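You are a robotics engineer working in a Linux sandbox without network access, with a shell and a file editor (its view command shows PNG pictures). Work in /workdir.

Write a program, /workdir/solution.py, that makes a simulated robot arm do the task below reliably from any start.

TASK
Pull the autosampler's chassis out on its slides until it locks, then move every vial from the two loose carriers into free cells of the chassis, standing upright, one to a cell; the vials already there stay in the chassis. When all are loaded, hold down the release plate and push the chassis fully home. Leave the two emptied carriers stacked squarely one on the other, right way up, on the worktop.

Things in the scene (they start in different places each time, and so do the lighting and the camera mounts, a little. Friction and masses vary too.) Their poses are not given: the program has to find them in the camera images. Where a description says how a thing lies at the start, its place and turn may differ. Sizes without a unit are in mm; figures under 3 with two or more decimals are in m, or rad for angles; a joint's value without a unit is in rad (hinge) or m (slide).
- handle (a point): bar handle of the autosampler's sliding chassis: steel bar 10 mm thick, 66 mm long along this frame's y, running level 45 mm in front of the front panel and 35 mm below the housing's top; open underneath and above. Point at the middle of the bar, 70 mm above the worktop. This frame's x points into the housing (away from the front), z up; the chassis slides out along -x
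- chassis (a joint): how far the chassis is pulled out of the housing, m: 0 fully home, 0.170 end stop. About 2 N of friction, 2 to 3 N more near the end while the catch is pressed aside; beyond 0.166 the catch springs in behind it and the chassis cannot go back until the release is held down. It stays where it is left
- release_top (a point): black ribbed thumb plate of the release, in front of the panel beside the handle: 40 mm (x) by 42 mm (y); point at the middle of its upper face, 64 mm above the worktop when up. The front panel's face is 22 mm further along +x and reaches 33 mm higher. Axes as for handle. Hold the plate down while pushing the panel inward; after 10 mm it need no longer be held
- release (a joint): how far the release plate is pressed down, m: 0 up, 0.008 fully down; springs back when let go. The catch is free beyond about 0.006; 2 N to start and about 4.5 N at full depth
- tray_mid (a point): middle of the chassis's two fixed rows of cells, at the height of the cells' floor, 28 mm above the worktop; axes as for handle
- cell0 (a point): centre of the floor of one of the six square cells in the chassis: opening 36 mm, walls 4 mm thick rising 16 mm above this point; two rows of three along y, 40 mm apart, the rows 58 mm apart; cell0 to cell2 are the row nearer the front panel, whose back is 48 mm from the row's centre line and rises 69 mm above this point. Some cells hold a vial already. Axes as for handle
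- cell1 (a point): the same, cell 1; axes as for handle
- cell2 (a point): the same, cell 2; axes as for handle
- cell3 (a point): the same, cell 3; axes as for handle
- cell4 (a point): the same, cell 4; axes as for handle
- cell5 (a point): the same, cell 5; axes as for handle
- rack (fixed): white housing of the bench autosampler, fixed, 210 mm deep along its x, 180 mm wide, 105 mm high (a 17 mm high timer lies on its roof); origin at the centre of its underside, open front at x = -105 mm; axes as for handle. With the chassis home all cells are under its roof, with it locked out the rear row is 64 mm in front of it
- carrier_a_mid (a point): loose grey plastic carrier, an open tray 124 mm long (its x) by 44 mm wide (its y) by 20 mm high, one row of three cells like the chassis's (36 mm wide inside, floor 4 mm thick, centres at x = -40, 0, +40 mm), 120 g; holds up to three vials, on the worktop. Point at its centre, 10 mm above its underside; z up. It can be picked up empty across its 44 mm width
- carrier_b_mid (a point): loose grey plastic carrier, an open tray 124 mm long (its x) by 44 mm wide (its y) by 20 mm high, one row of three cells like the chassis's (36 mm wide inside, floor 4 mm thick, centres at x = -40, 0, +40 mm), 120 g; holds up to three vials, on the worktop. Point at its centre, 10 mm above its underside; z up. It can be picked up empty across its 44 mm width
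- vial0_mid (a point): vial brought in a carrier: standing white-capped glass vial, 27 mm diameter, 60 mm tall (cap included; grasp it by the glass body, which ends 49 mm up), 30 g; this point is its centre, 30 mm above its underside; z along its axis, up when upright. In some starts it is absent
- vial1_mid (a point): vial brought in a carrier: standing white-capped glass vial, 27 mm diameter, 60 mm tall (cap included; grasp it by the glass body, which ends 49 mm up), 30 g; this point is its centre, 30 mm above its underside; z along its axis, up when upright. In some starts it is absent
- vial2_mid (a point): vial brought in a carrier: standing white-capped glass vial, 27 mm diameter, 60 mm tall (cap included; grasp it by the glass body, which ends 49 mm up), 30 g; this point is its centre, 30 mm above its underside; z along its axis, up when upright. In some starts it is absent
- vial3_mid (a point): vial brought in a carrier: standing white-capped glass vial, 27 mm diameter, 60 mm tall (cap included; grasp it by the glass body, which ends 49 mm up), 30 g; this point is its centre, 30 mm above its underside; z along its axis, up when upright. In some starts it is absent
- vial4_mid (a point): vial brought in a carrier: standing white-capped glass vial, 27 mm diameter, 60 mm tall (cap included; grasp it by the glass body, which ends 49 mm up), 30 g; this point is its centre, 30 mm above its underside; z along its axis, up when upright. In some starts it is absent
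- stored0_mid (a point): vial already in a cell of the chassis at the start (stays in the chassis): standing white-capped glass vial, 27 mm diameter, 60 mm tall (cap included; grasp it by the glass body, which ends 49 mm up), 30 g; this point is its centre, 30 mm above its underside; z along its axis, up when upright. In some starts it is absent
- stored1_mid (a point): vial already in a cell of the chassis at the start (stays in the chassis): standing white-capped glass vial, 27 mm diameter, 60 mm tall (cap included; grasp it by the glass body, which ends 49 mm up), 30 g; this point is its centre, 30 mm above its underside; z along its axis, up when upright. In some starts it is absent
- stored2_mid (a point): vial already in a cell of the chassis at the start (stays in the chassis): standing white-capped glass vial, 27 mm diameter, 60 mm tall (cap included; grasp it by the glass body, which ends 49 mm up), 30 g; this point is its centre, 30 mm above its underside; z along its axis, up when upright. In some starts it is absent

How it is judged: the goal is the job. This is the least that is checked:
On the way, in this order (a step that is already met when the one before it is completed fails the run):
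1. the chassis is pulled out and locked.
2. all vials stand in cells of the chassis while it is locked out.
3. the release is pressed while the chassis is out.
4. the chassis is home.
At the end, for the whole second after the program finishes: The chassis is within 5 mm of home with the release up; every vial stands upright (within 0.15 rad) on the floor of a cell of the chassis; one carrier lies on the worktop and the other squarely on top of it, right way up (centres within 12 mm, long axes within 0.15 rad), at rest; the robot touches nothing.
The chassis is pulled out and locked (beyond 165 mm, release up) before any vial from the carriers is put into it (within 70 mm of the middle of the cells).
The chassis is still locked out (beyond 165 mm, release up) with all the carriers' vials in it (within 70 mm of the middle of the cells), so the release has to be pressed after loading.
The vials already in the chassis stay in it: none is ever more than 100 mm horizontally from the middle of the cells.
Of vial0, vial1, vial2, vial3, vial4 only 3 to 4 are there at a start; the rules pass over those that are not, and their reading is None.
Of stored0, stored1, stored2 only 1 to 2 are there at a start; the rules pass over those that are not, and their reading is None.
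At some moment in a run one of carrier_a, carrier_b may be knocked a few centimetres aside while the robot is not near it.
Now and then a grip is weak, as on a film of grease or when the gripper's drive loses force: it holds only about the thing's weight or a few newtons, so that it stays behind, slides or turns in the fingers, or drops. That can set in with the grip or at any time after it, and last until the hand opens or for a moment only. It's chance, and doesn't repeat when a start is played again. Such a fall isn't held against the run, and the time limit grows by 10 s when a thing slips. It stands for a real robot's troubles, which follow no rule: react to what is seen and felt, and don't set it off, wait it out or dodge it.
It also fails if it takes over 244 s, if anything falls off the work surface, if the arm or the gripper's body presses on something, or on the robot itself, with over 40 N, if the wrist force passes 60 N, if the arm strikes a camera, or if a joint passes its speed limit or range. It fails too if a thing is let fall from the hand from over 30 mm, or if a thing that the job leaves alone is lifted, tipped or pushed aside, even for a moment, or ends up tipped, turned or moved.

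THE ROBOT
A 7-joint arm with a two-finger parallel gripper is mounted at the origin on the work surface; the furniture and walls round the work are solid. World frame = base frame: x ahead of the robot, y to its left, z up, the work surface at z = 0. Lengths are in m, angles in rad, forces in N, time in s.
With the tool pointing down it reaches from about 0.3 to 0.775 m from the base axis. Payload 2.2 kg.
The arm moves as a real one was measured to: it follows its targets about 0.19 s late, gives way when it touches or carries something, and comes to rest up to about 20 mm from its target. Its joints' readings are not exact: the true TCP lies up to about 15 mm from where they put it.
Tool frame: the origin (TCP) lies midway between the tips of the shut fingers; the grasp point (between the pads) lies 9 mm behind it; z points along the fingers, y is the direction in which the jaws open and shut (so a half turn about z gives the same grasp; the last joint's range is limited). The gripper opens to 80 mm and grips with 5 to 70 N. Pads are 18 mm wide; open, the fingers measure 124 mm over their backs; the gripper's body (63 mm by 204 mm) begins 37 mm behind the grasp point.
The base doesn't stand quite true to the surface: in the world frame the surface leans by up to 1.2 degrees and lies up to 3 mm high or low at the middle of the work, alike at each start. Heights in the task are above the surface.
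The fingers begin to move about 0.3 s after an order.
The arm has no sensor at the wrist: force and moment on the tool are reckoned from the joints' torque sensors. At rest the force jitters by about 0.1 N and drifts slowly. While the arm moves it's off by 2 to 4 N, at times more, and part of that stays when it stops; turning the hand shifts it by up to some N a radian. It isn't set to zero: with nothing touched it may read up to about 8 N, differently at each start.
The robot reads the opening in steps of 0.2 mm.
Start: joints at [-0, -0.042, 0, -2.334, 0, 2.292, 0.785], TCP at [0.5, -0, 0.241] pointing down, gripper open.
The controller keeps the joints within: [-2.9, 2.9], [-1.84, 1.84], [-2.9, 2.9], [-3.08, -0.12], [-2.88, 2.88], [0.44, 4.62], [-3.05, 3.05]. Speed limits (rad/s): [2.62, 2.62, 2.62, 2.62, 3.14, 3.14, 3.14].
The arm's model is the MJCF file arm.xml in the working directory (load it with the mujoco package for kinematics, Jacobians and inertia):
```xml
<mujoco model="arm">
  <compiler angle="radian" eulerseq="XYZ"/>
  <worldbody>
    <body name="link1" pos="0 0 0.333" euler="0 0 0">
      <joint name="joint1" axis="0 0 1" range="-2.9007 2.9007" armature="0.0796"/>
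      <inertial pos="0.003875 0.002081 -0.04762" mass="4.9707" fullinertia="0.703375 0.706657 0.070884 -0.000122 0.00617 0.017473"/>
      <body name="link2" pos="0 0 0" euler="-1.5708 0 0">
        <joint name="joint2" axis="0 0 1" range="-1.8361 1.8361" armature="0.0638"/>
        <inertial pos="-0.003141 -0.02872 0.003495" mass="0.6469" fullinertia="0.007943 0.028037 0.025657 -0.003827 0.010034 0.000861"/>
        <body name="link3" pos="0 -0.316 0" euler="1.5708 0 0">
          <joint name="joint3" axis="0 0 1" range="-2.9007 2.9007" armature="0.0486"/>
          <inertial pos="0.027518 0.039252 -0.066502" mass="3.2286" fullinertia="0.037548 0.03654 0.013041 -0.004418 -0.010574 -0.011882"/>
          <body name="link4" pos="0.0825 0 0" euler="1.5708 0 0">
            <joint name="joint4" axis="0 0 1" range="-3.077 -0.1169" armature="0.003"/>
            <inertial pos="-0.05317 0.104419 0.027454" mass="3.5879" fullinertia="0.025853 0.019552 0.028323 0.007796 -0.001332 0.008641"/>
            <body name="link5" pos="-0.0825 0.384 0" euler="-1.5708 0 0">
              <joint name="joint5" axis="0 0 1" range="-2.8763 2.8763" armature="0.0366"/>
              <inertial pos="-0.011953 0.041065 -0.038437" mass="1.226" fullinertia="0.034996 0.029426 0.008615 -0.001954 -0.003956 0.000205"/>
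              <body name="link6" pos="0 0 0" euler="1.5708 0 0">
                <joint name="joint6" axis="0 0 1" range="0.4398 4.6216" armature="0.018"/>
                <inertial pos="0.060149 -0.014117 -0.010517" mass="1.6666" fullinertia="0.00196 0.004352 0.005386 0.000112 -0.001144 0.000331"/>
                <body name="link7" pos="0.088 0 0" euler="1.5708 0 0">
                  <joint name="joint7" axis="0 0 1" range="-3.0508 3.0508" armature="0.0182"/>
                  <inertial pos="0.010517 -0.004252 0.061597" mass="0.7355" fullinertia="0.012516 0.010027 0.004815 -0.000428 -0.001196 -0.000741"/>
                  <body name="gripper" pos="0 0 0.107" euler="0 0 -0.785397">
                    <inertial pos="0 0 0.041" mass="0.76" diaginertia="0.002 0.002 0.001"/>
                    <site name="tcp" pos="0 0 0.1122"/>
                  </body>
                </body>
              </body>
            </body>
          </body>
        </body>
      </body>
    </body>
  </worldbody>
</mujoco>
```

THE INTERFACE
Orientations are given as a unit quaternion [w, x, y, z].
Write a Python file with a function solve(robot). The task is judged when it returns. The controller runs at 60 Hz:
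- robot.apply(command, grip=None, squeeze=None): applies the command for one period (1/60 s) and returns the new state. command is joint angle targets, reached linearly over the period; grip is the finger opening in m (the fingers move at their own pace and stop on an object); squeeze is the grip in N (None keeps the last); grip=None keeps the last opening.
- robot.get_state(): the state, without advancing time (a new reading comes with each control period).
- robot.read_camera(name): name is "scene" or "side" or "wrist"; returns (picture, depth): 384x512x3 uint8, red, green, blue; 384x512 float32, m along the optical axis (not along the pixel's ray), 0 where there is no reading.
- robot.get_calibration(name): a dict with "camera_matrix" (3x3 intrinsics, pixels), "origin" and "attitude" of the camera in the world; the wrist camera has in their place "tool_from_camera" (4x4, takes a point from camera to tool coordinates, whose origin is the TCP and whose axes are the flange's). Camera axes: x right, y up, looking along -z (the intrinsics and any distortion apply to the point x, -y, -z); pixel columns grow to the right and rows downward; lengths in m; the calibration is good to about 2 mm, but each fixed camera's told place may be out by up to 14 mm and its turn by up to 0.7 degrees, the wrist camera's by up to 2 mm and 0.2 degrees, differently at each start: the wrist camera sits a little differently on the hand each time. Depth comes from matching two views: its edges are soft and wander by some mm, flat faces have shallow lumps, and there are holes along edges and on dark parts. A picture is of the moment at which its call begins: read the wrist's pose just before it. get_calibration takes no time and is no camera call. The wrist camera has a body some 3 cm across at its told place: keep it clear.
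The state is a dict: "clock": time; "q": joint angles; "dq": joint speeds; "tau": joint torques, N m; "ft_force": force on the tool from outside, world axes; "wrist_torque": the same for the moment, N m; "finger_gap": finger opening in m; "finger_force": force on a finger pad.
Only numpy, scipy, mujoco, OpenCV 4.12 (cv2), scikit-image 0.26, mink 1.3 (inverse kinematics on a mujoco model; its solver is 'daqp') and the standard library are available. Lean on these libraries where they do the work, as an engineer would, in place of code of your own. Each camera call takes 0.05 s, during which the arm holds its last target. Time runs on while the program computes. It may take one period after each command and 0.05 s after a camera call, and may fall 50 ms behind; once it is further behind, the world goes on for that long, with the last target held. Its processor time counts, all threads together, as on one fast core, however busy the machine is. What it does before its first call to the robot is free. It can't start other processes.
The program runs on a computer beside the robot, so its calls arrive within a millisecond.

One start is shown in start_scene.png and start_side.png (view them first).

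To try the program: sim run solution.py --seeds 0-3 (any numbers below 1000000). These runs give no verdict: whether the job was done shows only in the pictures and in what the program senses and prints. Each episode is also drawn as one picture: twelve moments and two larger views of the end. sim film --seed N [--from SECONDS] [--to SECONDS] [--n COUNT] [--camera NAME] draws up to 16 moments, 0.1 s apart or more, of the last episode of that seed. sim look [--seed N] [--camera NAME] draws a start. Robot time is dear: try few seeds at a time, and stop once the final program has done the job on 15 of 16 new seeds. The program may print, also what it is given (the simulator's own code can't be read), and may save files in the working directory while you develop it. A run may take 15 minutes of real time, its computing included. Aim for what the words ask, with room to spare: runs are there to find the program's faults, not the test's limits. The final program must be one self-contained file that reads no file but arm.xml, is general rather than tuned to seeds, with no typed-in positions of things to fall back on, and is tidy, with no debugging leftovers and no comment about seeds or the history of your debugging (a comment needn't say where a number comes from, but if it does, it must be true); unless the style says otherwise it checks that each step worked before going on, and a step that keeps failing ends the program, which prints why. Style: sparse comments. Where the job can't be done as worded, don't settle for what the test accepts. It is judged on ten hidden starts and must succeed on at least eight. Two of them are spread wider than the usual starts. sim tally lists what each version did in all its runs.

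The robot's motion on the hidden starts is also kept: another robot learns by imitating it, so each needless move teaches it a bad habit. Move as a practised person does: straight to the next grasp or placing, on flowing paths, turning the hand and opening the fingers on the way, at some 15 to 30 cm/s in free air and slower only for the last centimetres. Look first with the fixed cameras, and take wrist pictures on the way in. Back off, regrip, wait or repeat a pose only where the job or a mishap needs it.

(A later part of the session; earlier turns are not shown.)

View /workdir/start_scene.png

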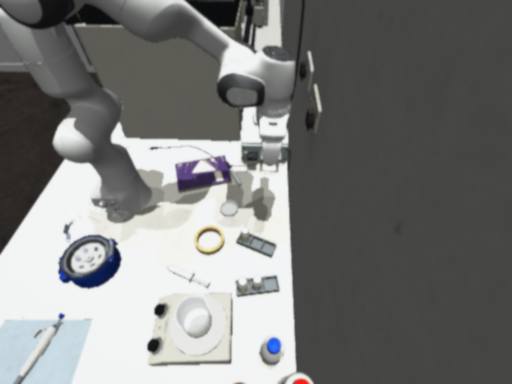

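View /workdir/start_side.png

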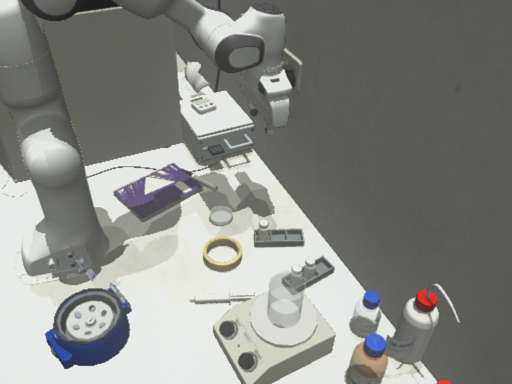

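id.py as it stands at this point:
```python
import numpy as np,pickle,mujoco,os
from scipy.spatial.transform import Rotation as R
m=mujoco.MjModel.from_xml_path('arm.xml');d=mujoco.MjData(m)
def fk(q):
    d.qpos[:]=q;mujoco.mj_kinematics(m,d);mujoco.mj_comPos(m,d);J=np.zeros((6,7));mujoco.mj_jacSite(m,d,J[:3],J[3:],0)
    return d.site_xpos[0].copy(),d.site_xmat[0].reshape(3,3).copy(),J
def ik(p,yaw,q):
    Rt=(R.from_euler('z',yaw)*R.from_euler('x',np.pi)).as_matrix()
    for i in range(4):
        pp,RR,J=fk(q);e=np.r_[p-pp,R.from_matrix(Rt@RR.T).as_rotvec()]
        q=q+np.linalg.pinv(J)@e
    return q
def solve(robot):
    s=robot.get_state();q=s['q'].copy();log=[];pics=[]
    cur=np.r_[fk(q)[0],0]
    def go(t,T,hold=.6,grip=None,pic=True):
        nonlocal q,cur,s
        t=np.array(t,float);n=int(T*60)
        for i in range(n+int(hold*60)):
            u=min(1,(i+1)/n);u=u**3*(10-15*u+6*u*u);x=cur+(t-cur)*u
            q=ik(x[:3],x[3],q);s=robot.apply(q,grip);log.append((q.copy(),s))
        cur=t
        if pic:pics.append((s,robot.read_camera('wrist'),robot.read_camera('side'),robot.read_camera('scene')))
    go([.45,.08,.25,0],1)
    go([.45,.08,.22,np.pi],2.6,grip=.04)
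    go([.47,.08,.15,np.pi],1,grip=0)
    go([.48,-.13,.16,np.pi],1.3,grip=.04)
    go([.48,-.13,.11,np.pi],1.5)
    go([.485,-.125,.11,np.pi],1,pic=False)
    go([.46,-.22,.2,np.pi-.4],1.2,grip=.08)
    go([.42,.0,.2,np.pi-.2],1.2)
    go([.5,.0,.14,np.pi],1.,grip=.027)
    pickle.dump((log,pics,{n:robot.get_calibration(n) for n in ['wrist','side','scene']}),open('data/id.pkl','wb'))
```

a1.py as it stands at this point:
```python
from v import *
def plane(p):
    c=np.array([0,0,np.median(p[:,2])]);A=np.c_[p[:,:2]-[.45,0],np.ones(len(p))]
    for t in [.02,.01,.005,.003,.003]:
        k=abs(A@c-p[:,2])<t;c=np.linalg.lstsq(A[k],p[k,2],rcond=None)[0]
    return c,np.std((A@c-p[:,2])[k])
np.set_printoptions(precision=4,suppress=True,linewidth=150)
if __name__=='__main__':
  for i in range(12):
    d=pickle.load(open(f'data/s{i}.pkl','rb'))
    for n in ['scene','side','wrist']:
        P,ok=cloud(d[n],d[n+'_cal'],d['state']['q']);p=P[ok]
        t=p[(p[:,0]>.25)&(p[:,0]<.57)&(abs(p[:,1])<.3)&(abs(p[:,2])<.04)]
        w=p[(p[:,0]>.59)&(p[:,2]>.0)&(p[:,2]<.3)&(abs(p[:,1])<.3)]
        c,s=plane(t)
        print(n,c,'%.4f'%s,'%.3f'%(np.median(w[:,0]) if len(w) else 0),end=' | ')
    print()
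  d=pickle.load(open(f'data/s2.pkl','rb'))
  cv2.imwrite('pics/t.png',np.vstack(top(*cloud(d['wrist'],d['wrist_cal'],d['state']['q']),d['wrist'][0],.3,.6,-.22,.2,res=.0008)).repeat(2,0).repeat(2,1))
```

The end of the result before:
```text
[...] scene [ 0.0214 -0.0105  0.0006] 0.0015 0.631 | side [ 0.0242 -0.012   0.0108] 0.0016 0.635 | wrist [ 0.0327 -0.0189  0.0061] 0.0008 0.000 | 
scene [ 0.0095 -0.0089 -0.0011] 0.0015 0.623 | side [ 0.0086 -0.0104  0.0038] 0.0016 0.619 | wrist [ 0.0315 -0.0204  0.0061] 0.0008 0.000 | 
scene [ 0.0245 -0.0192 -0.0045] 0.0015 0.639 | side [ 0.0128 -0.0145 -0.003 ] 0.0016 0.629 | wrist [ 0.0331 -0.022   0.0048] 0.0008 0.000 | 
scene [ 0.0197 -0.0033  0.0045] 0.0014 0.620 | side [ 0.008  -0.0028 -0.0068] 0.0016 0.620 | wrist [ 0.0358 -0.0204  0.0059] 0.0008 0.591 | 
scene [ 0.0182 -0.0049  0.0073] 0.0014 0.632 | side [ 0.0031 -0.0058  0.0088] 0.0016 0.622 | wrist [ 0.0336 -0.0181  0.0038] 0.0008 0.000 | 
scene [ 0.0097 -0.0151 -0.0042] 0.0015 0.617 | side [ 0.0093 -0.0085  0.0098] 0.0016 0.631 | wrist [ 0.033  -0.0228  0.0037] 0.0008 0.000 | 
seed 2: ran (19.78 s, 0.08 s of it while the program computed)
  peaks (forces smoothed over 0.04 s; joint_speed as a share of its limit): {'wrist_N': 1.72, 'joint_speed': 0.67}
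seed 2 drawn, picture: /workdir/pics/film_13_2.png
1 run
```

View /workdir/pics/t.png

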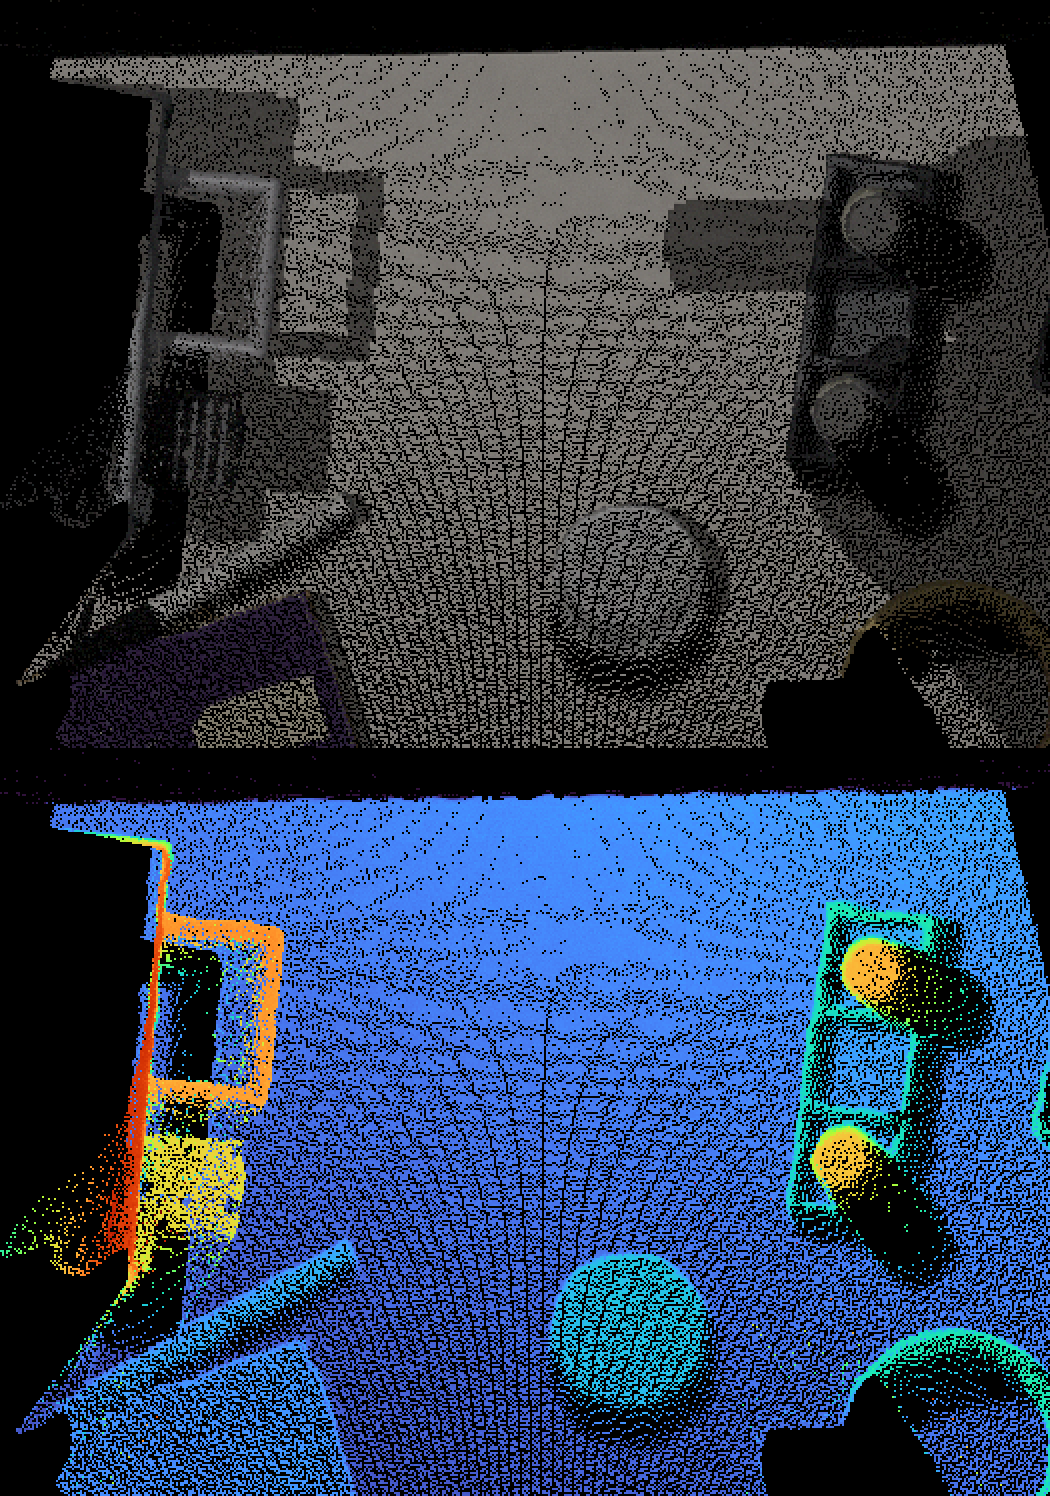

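```bash
cd /workdir; cat > plot.py <<'E'
import numpy as np,cv2
def plot(panels,name,W=1500,h=190):
    ims=[]
    for title,t,Y in panels:
        Y=np.asarray(Y,float).reshape(len(t),-1);t=np.asarray(t);im=np.full((h,W,3),255,np.uint8);lo,hi=np.nanmin(Y),np.nanmax(Y);hi+=1e-9
        X=((t-t.min())/(np.ptp(t))*(W-20)+10)
        for s in range(int(np.ceil(t.min())),int(t.max())+1):
            x=int((s-t.min())/np.ptp(t)*(W-20)+10);cv2.line(im,(x,0),(x,h),(230,230,230));cv2.putText(im,str(s),(x,h-3),0,.35,(90,90,90))
        if lo<0<hi:y=int(h-12-(0-lo)/(hi-lo)*(h-24));cv2.line(im,(0,y),(W,y),(170,170,170))
        for k in range(Y.shape[1]):
            cv2.polylines(im,[np.c_[X,h-12-(Y[:,k]-lo)/(hi-lo)*(h-24)].astype(np.int32)],False,[(0,0,220),(0,160,0),(220,0,0),(0,150,200),(180,0,180),(150,150,0),(0,0,0)][k%7],1,cv2.LINE_AA)
        cv2.putText(im,f'{title} [{lo:.4g},{hi:.4g}]',(5,14),0,.5,(0,0,0));im[-1]=0;ims.append(im)
    cv2.imwrite(name,np.vstack(ims))
E
cat > a2.py <<'E'
from a1 import *
from plot import plot
log,pics,cal=pickle.load(open('data/id.pkl','rb'))
t=np.array([s['clock'] for _,s in log]);C=np.array([c for c,_ in log]);G=lambda k:np.array([s[k] for _,s in log]);Q=G('q');DQ=G('dq');TAU=G('tau')
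pc=np.array([fk(q)[:3,3] for q in C]);p=np.array([fk(q)[:3,3] for q in Q])
def grav(q):
    dd.qpos[:]=q;dd.qvel[:]=0;mujoco.mj_forward(m,dd);return dd.qfrc_bias.copy()
TG=TAU-np.array([grav(q) for q in Q])
if __name__=='__main__':
  plot([('pc',t,pc),('perr',t,pc-p),('qerr',t,(C-Q)[:,:6]),('dq',t,DQ[:,:6]),('tau-g',t,TG),('F',t,G('ft_force')),('gap',t,G('finger_gap'))],'pics/p.png')
  cv2.imwrite('pics/t.png',np.vstack([np.hstack([cv2.convertScaleAbs(pics[r*4+c][1][0][...,::-1],alpha=1.5) for c in range(4)]) for r in range(2)]+[np.hstack([cv2.applyColorMap(np.clip(pics[r*4+c][1][1]/.4*255,0,255).astype(np.uint8),cv2.COLORMAP_TURBO) for c in range(4)]) for r in range(2)]))
  for s,w,_,_ in pics:
    P,ok=cloud(w,cal['wrist'],s['q']);pp=P[ok];tt=pp[(abs(pp[:,2])<.03)];print(fk(s['q'])[:3,3],plane(tt))
E
python a2.py
```

View /workdir/pics/p.png

View /workdir/pics/t.png

View /workdir/pics/film_13_2.png

```text
[0.4551 0.078  0.2446] (array([ 0.0346, -0.0177,  0.0051]), np.float64(0.0008035814505865064))
[0.4467 0.0815 0.2201] (array([ 0.0336, -0.0139,  0.0046]), np.float64(0.0007818950760811724))
[0.4625 0.0784 0.1475] (array([ 0.0333, -0.0137,  0.0045]), np.float64(0.0007019676381195431))
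[ 0.4748 -0.1287  0.157 ] (array([ 0.03  , -0.0222,  0.0031]), np.float64(0.0007478596034388817))
[ 0.4719 -0.1272  0.1095] (array([ 0.0302, -0.022 ,  0.0032]), np.float64(0.0006949732487031019))
[ 0.4603 -0.218   0.1919] (array([ 0.0276, -0.0247,  0.0019]), np.float64(0.0007580892956356221))
[0.4211 0.0005 0.1946] (array([ 0.0325, -0.0155,  0.0045]), np.float64(0.000753179979746093))
[ 0.4926 -0.0037  0.1372] (array([ 0.032, -0.018,  0.004]), np.float64(0.000698656909346501))
```

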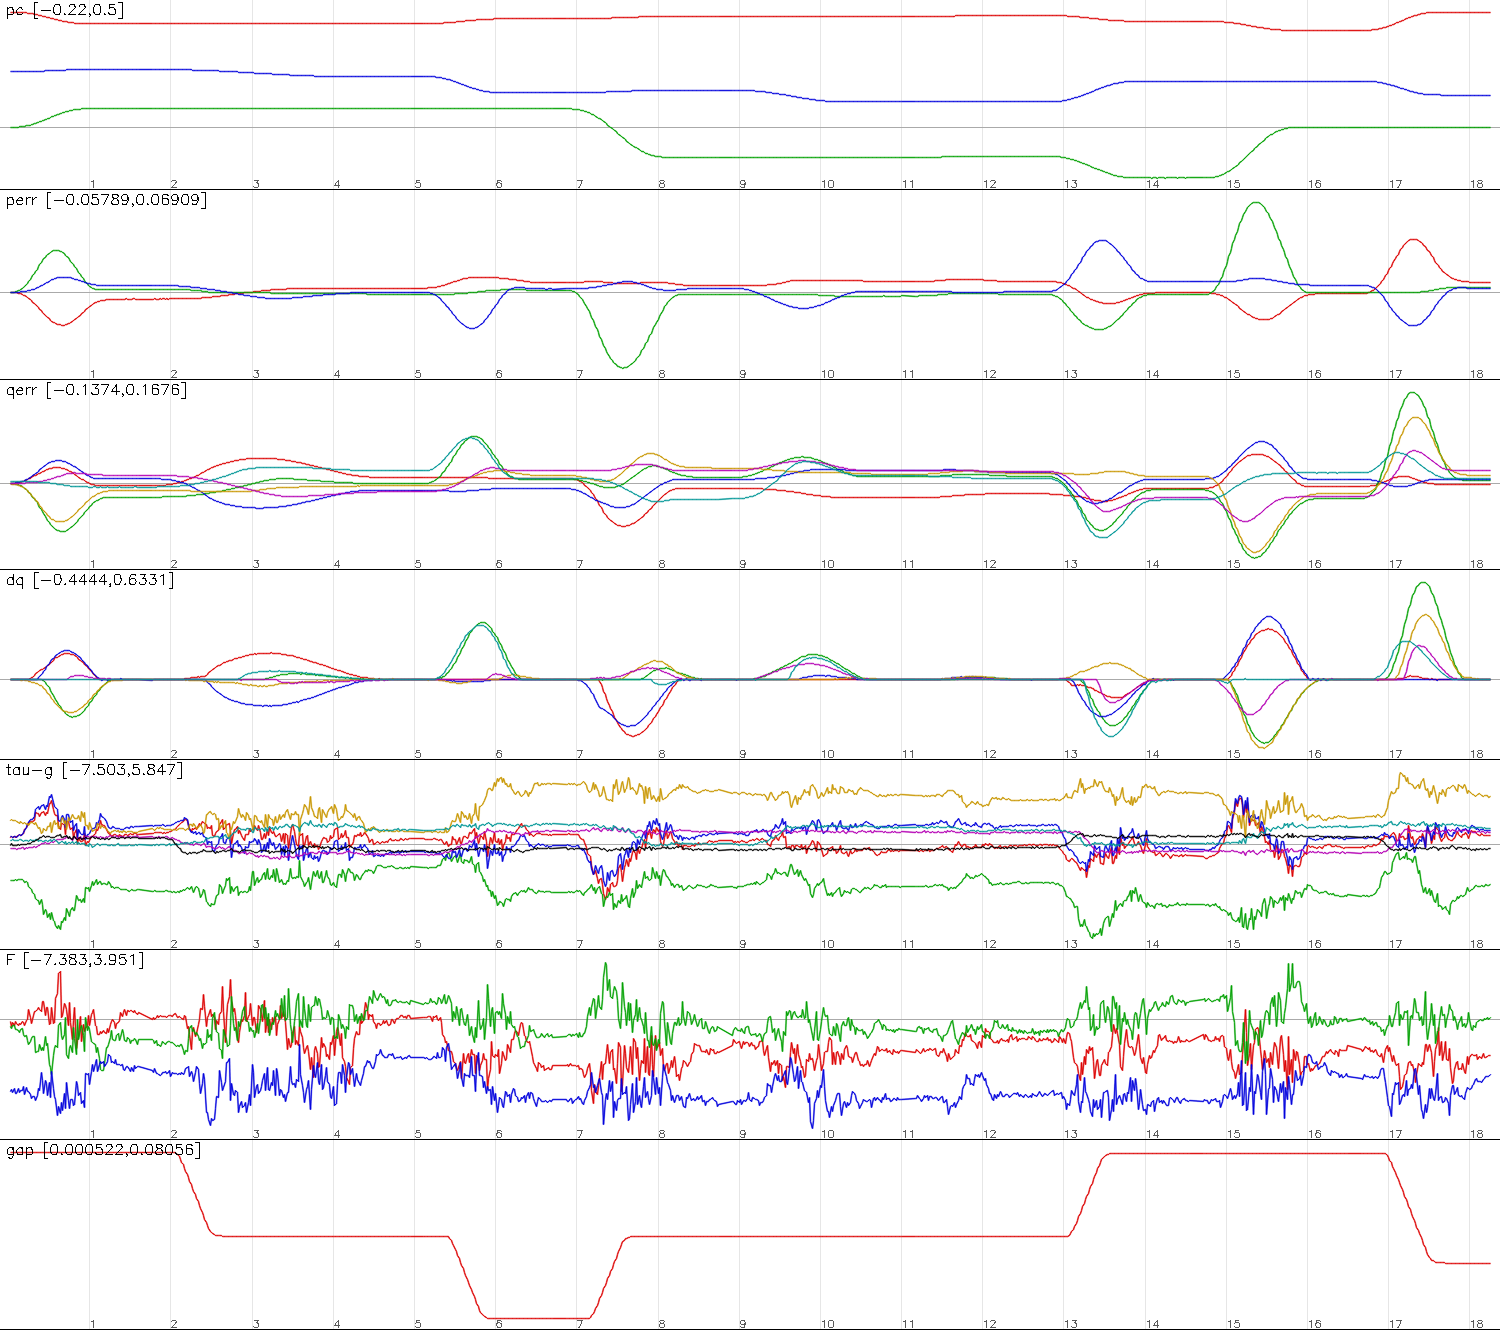

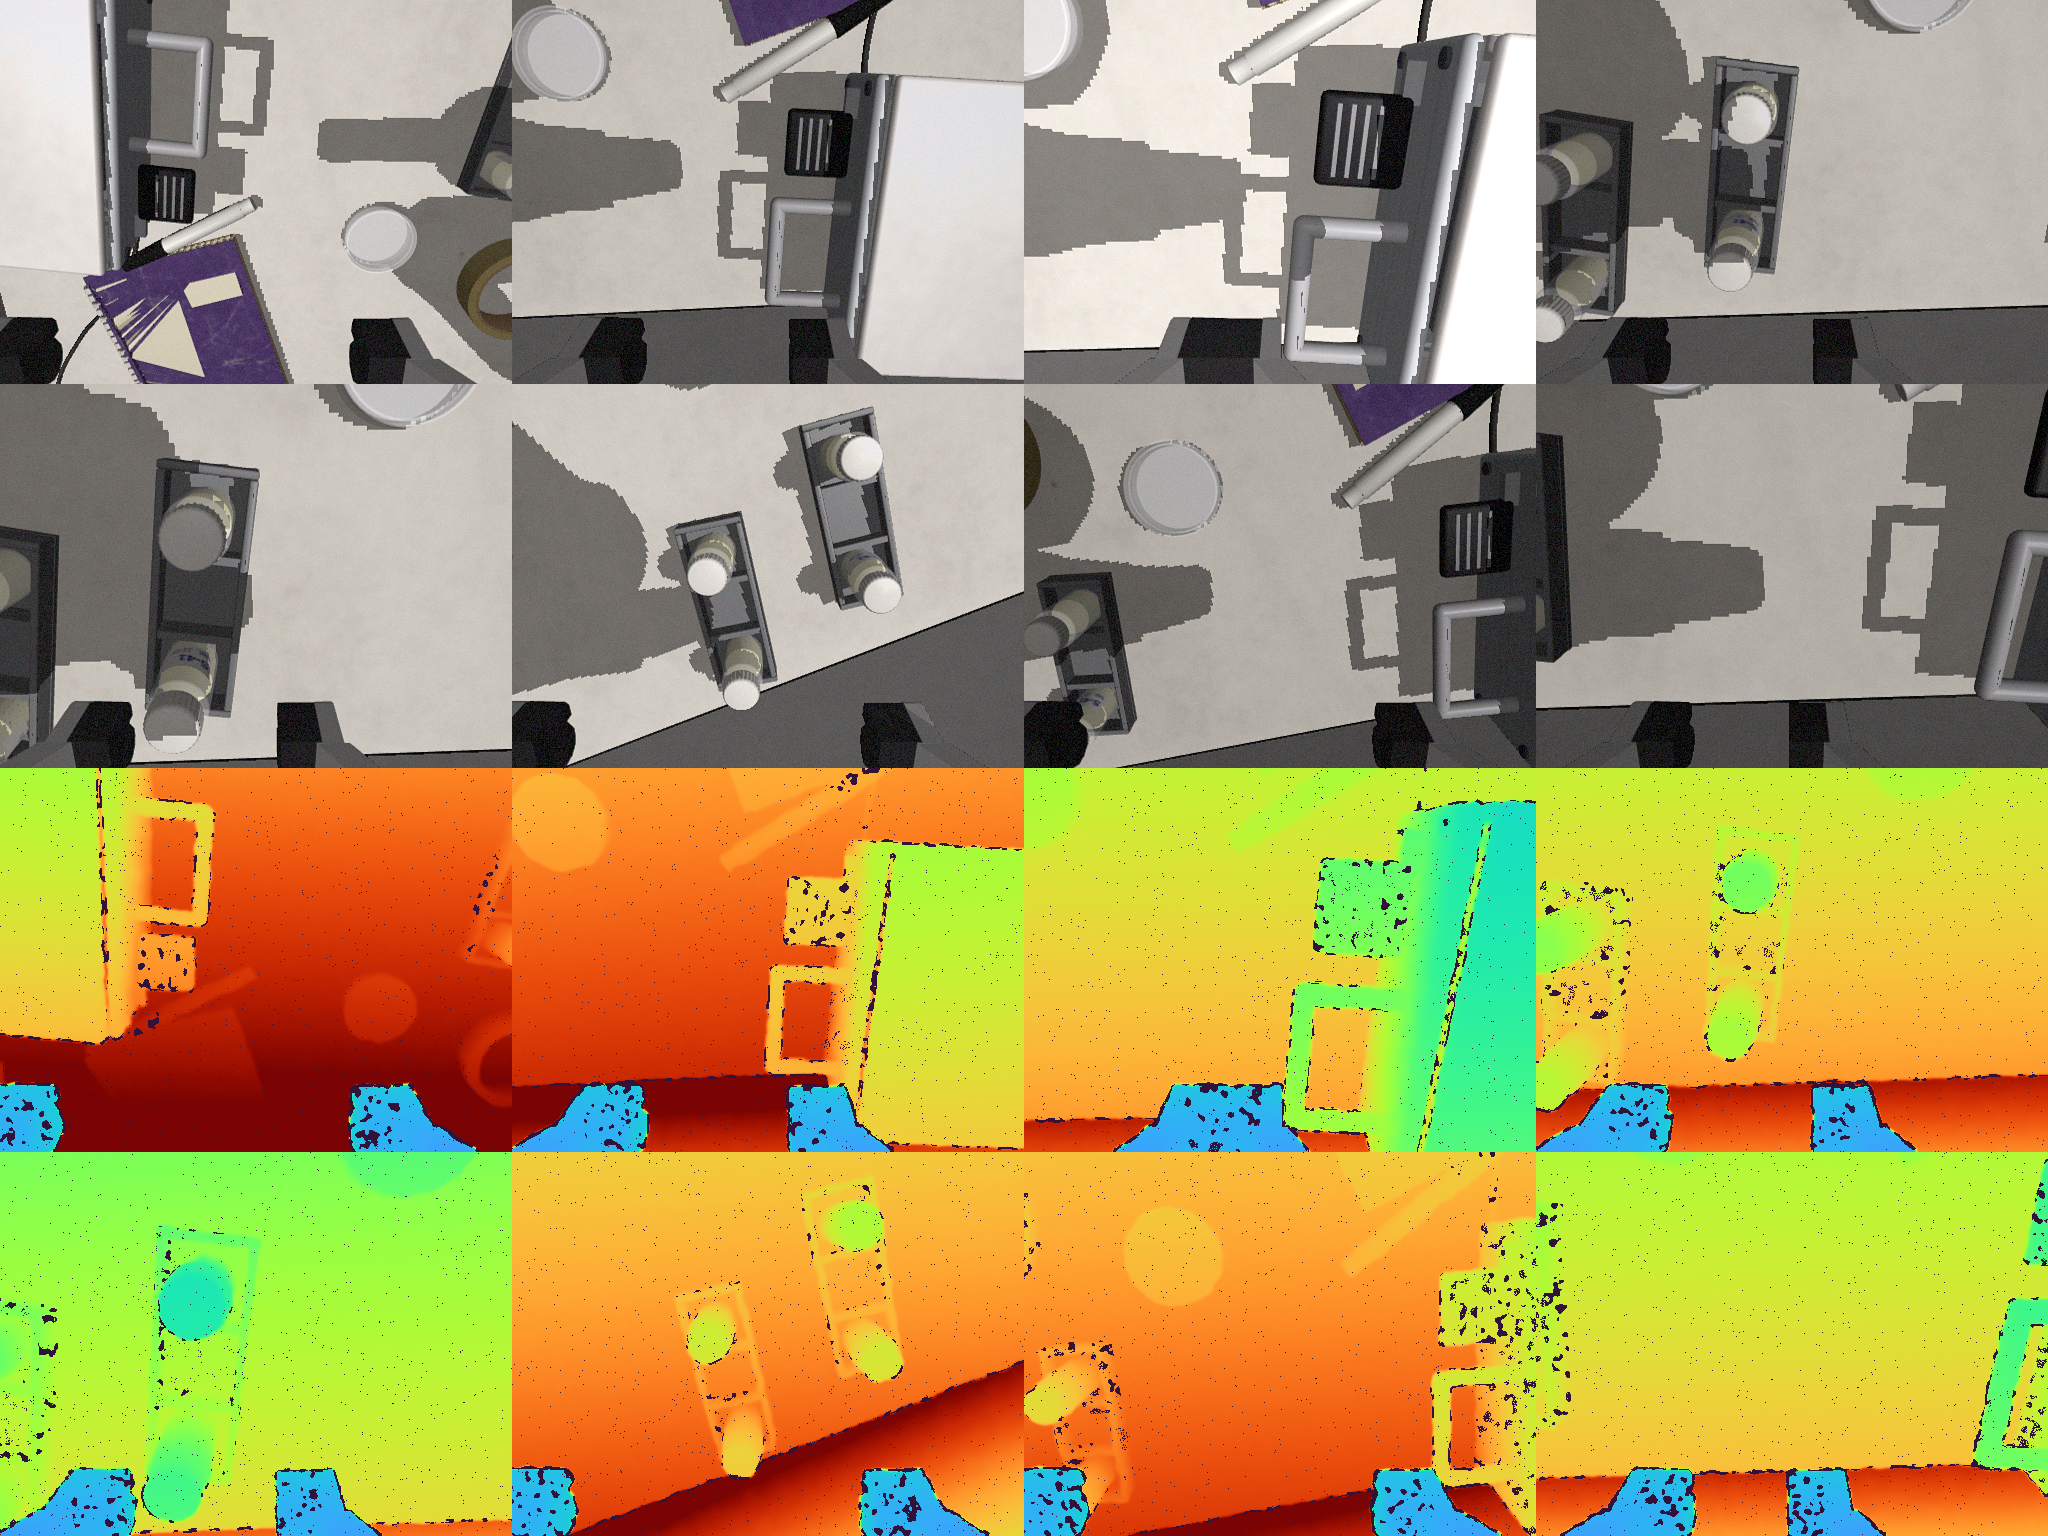

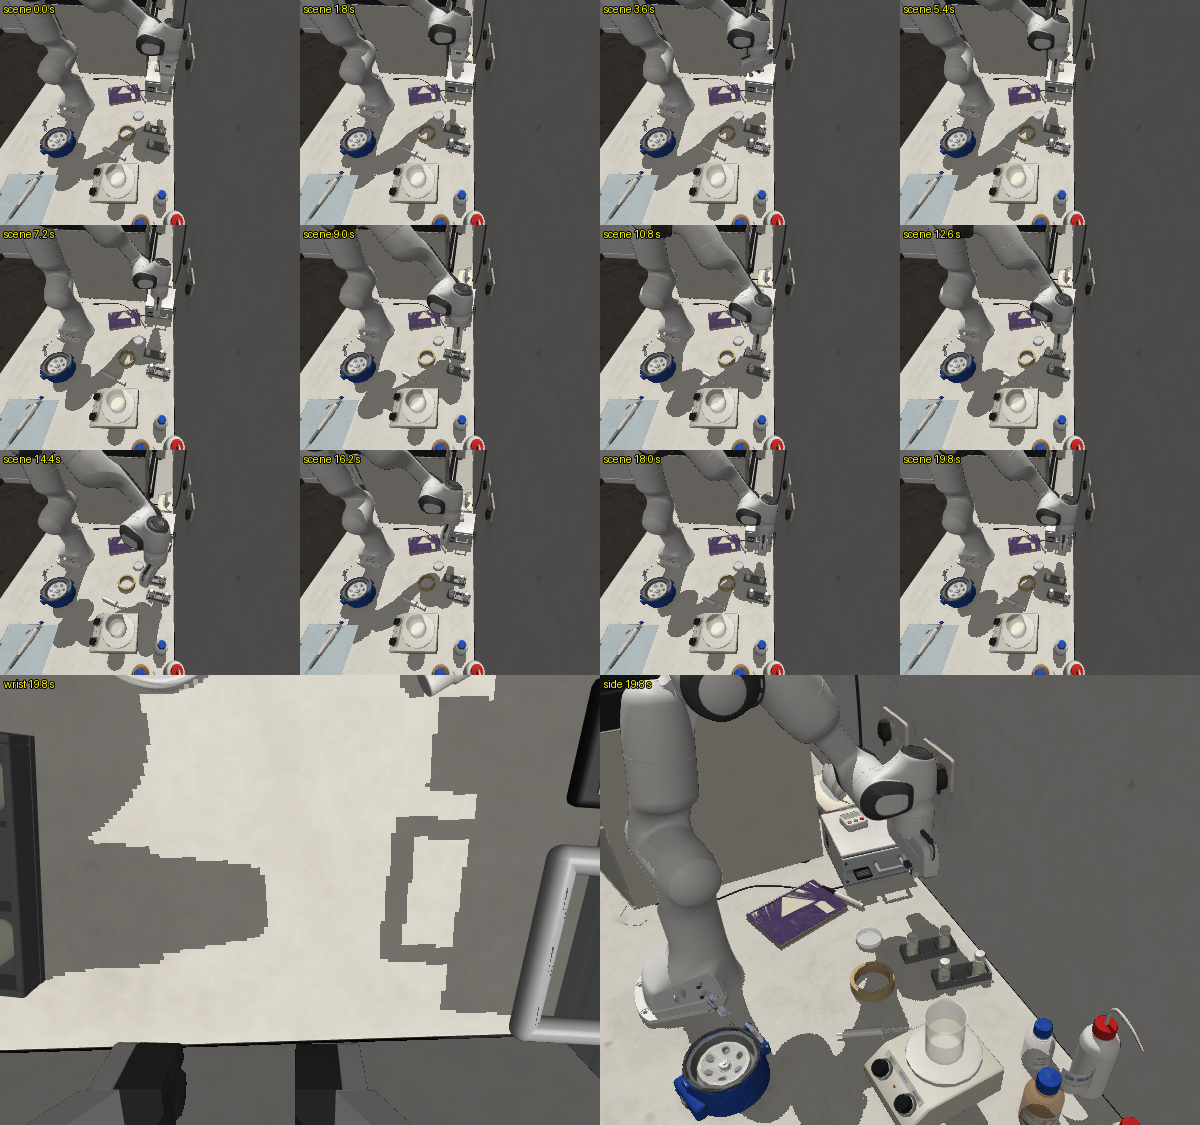

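```bash
cd /workdir; cat > a3.py <<'E'
from a2 import *
from scipy.signal import savgol_filter
from scipy.optimize import nnls
def jm(q,dq):
    dd.qpos[:]=q;dd.qvel[:]=0;mujoco.mj_forward(m,dd);g=dd.qfrc_bias.copy();dd.qvel[:]=dq;mujoco.mj_forward(m,dd);J=np.zeros((6,7));mujoco.mj_jacSite(m,dd,J[:3],J[3:],0)
    Jf=np.zeros((6,7));mujoco.mj_jacBody(m,dd,Jf[:3],Jf[3:],m.body('gripper').id)
    M=np.zeros((7,7))
    for i in range(7): mujoco.mj_mulM(m,dd,M[i],np.eye(7)[i])
    return J,Jf,M,dd.qfrc_bias-g
A=savgol_filter(DQ,9,3,deriv=1,delta=1/60,axis=0)
JM=[jm(q,v) for q,v in zip(Q,DQ)]
print('dq vs diff',[np.std(np.gradient(Q,t,axis=0)[5:-5]-np.roll(DQ,k,0)[5:-5]) for k in (-2,-1,0,1,2)], 'qnoise',Q[-15:].std(0))
for which in (0,1):
 for dl in [0,1,2,3,4,5]:
  rows=[];y=[]
  for k in range(8,len(t)-8):
    if t[k+6]-t[k-8]>14.5/60: continue
    J=JM[k][which];M,c=JM[k][2:];e=C[k-dl]-Q[k];v=DQ[k];Kt=J[:3].T@J[:3];Kr=J[3:].T@J[3:]
    for j in range(7):
        if abs(v[j])<.03:continue
        r=np.zeros(32);r[0]=Kt[j]@e;r[1]=Kr[j]@e;r[2]=-Kt[j]@v;r[3]=-Kr[j]@v;r[4+j]=e[j];r[11+j]=-v[j];r[18+j]=-np.sign(v[j]);r[25+j]=1
        rows.append(r);y.append(M[j]@A[k]+c[j])
  X=np.array(rows);y=np.array(y)
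  # scale fixed through the rotational/joint terms: regress with Kq guess
  Kq=np.array([40,30,50,25,35,25,10.]);keep=[i for i in range(32) if not 4<=i<11]
  XX=np.c_[X[:,keep],-y];yy=-X[:,4:11]@Kq
  w=np.linalg.lstsq(XX,yy,rcond=None)[0];print(which,dl,'%.3f'%np.std(XX@w-yy),w.round(2))
E
python a3.py
```

```text
dq vs diff [np.float64(0.016300304695016806), np.float64(0.008275012069112717), np.float64(0.0014271987299382118), np.float64(0.008215950849138443), np.float64(0.01623863535468099)] qnoise [0.     0.     0.     0.0002 0.     0.     0.0002]
0 0 0.254 [124.8    1.25  13.03   0.14   9.12   6.52   9.36   6.85   4.94   4.43   2.03   0.69   0.83   0.78   0.68   0.89   0.58   0.28   0.24   0.57  -0.38
  -0.37   0.04  -0.04   0.02   0.88]
0 1 0.218 [144.67   2.44  14.49   0.35   8.48   6.34   8.69   6.74   4.53   4.18   1.86   0.69   0.81   0.76   0.68   0.88   0.58   0.3    0.24   0.63  -0.37
  -0.43   0.04  -0.07   0.01   0.84]
0 2 0.185 [163.49   3.77  15.13   0.55   7.85   6.16   8.04   6.61   4.08   3.88   1.69   0.69   0.78   0.73   0.67   0.87   0.59   0.32   0.25   0.69  -0.36
  -0.49   0.04  -0.09   0.01   0.79]
0 3 0.156 [177.38   4.9   14.5    0.67   7.23   5.97   7.41   6.44   3.62   3.55   1.52   0.69   0.75   0.7    0.66   0.85   0.59   0.34   0.26   0.73  -0.34
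  -0.53   0.04  -0.11   0.01   0.71]
0 4 0.134 [181.76   5.33  12.32   0.65   6.65   5.77   6.81   6.21   3.16   3.18   1.36   0.68   0.72   0.65   0.64   0.84   0.59   0.34   0.26   0.74  -0.33
  -0.53   0.05  -0.12   0.01   0.62]
0 5 0.120 [174.32   4.81   8.83   0.5    6.13   5.52   6.22   5.9    2.72   2.79   1.2    0.66   0.68   0.6    0.62   0.84   0.59   0.33   0.26   0.71  -0.31
  -0.5    0.05  -0.1    0.01   0.51]
1 0 0.239 [184.73   2.67  23.33   0.48   8.96   6.8    9.11   6.23   5.36   4.11   1.98   0.76   0.99   0.88   0.79   0.91   0.57   0.31   0.28   0.68  -0.38
  -0.48   0.08   0.01   0.02   1.09]
1 1 0.199 [226.2    4.54  27.58   0.81   8.18   6.69   8.31   6.06   4.92   3.83   1.8    0.79   1.01   0.88   0.81   0.89   0.57   0.34   0.29   0.79  -0.37
  -0.59   0.08  -0.03   0.01   1.09]
1 2 0.159 [272.54   6.78  31.28   1.14   7.37   6.61   7.5    5.87   4.42   3.52   1.62   0.82   1.02   0.89   0.85   0.87   0.58   0.38   0.3    0.91  -0.36
  -0.7    0.08  -0.07   0.01   1.08]
1 3 0.122 [314.58   8.82  32.98   1.37   6.57   6.55   6.73   5.67   3.89   3.18   1.44   0.84   1.03   0.87   0.87   0.86   0.58   0.41   0.32   1.03  -0.34
  -0.8    0.07  -0.1    0.     1.03]
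1 4 0.097 [334.7    9.59  30.81   1.34   5.88   6.46   6.07   5.42   3.38   2.82   1.26   0.84   1.     0.83   0.87   0.85   0.58   0.42   0.32   1.08  -0.32
  -0.84   0.07  -0.12   0.     0.92]
1 5 0.090 [319.1    8.47  24.29   1.03   5.38   6.26   5.54   5.12   2.93   2.45   1.11   0.8    0.93   0.75   0.83   0.84   0.57   0.4    0.32   1.03  -0.3
  -0.78   0.08  -0.1    0.     0.74]
```

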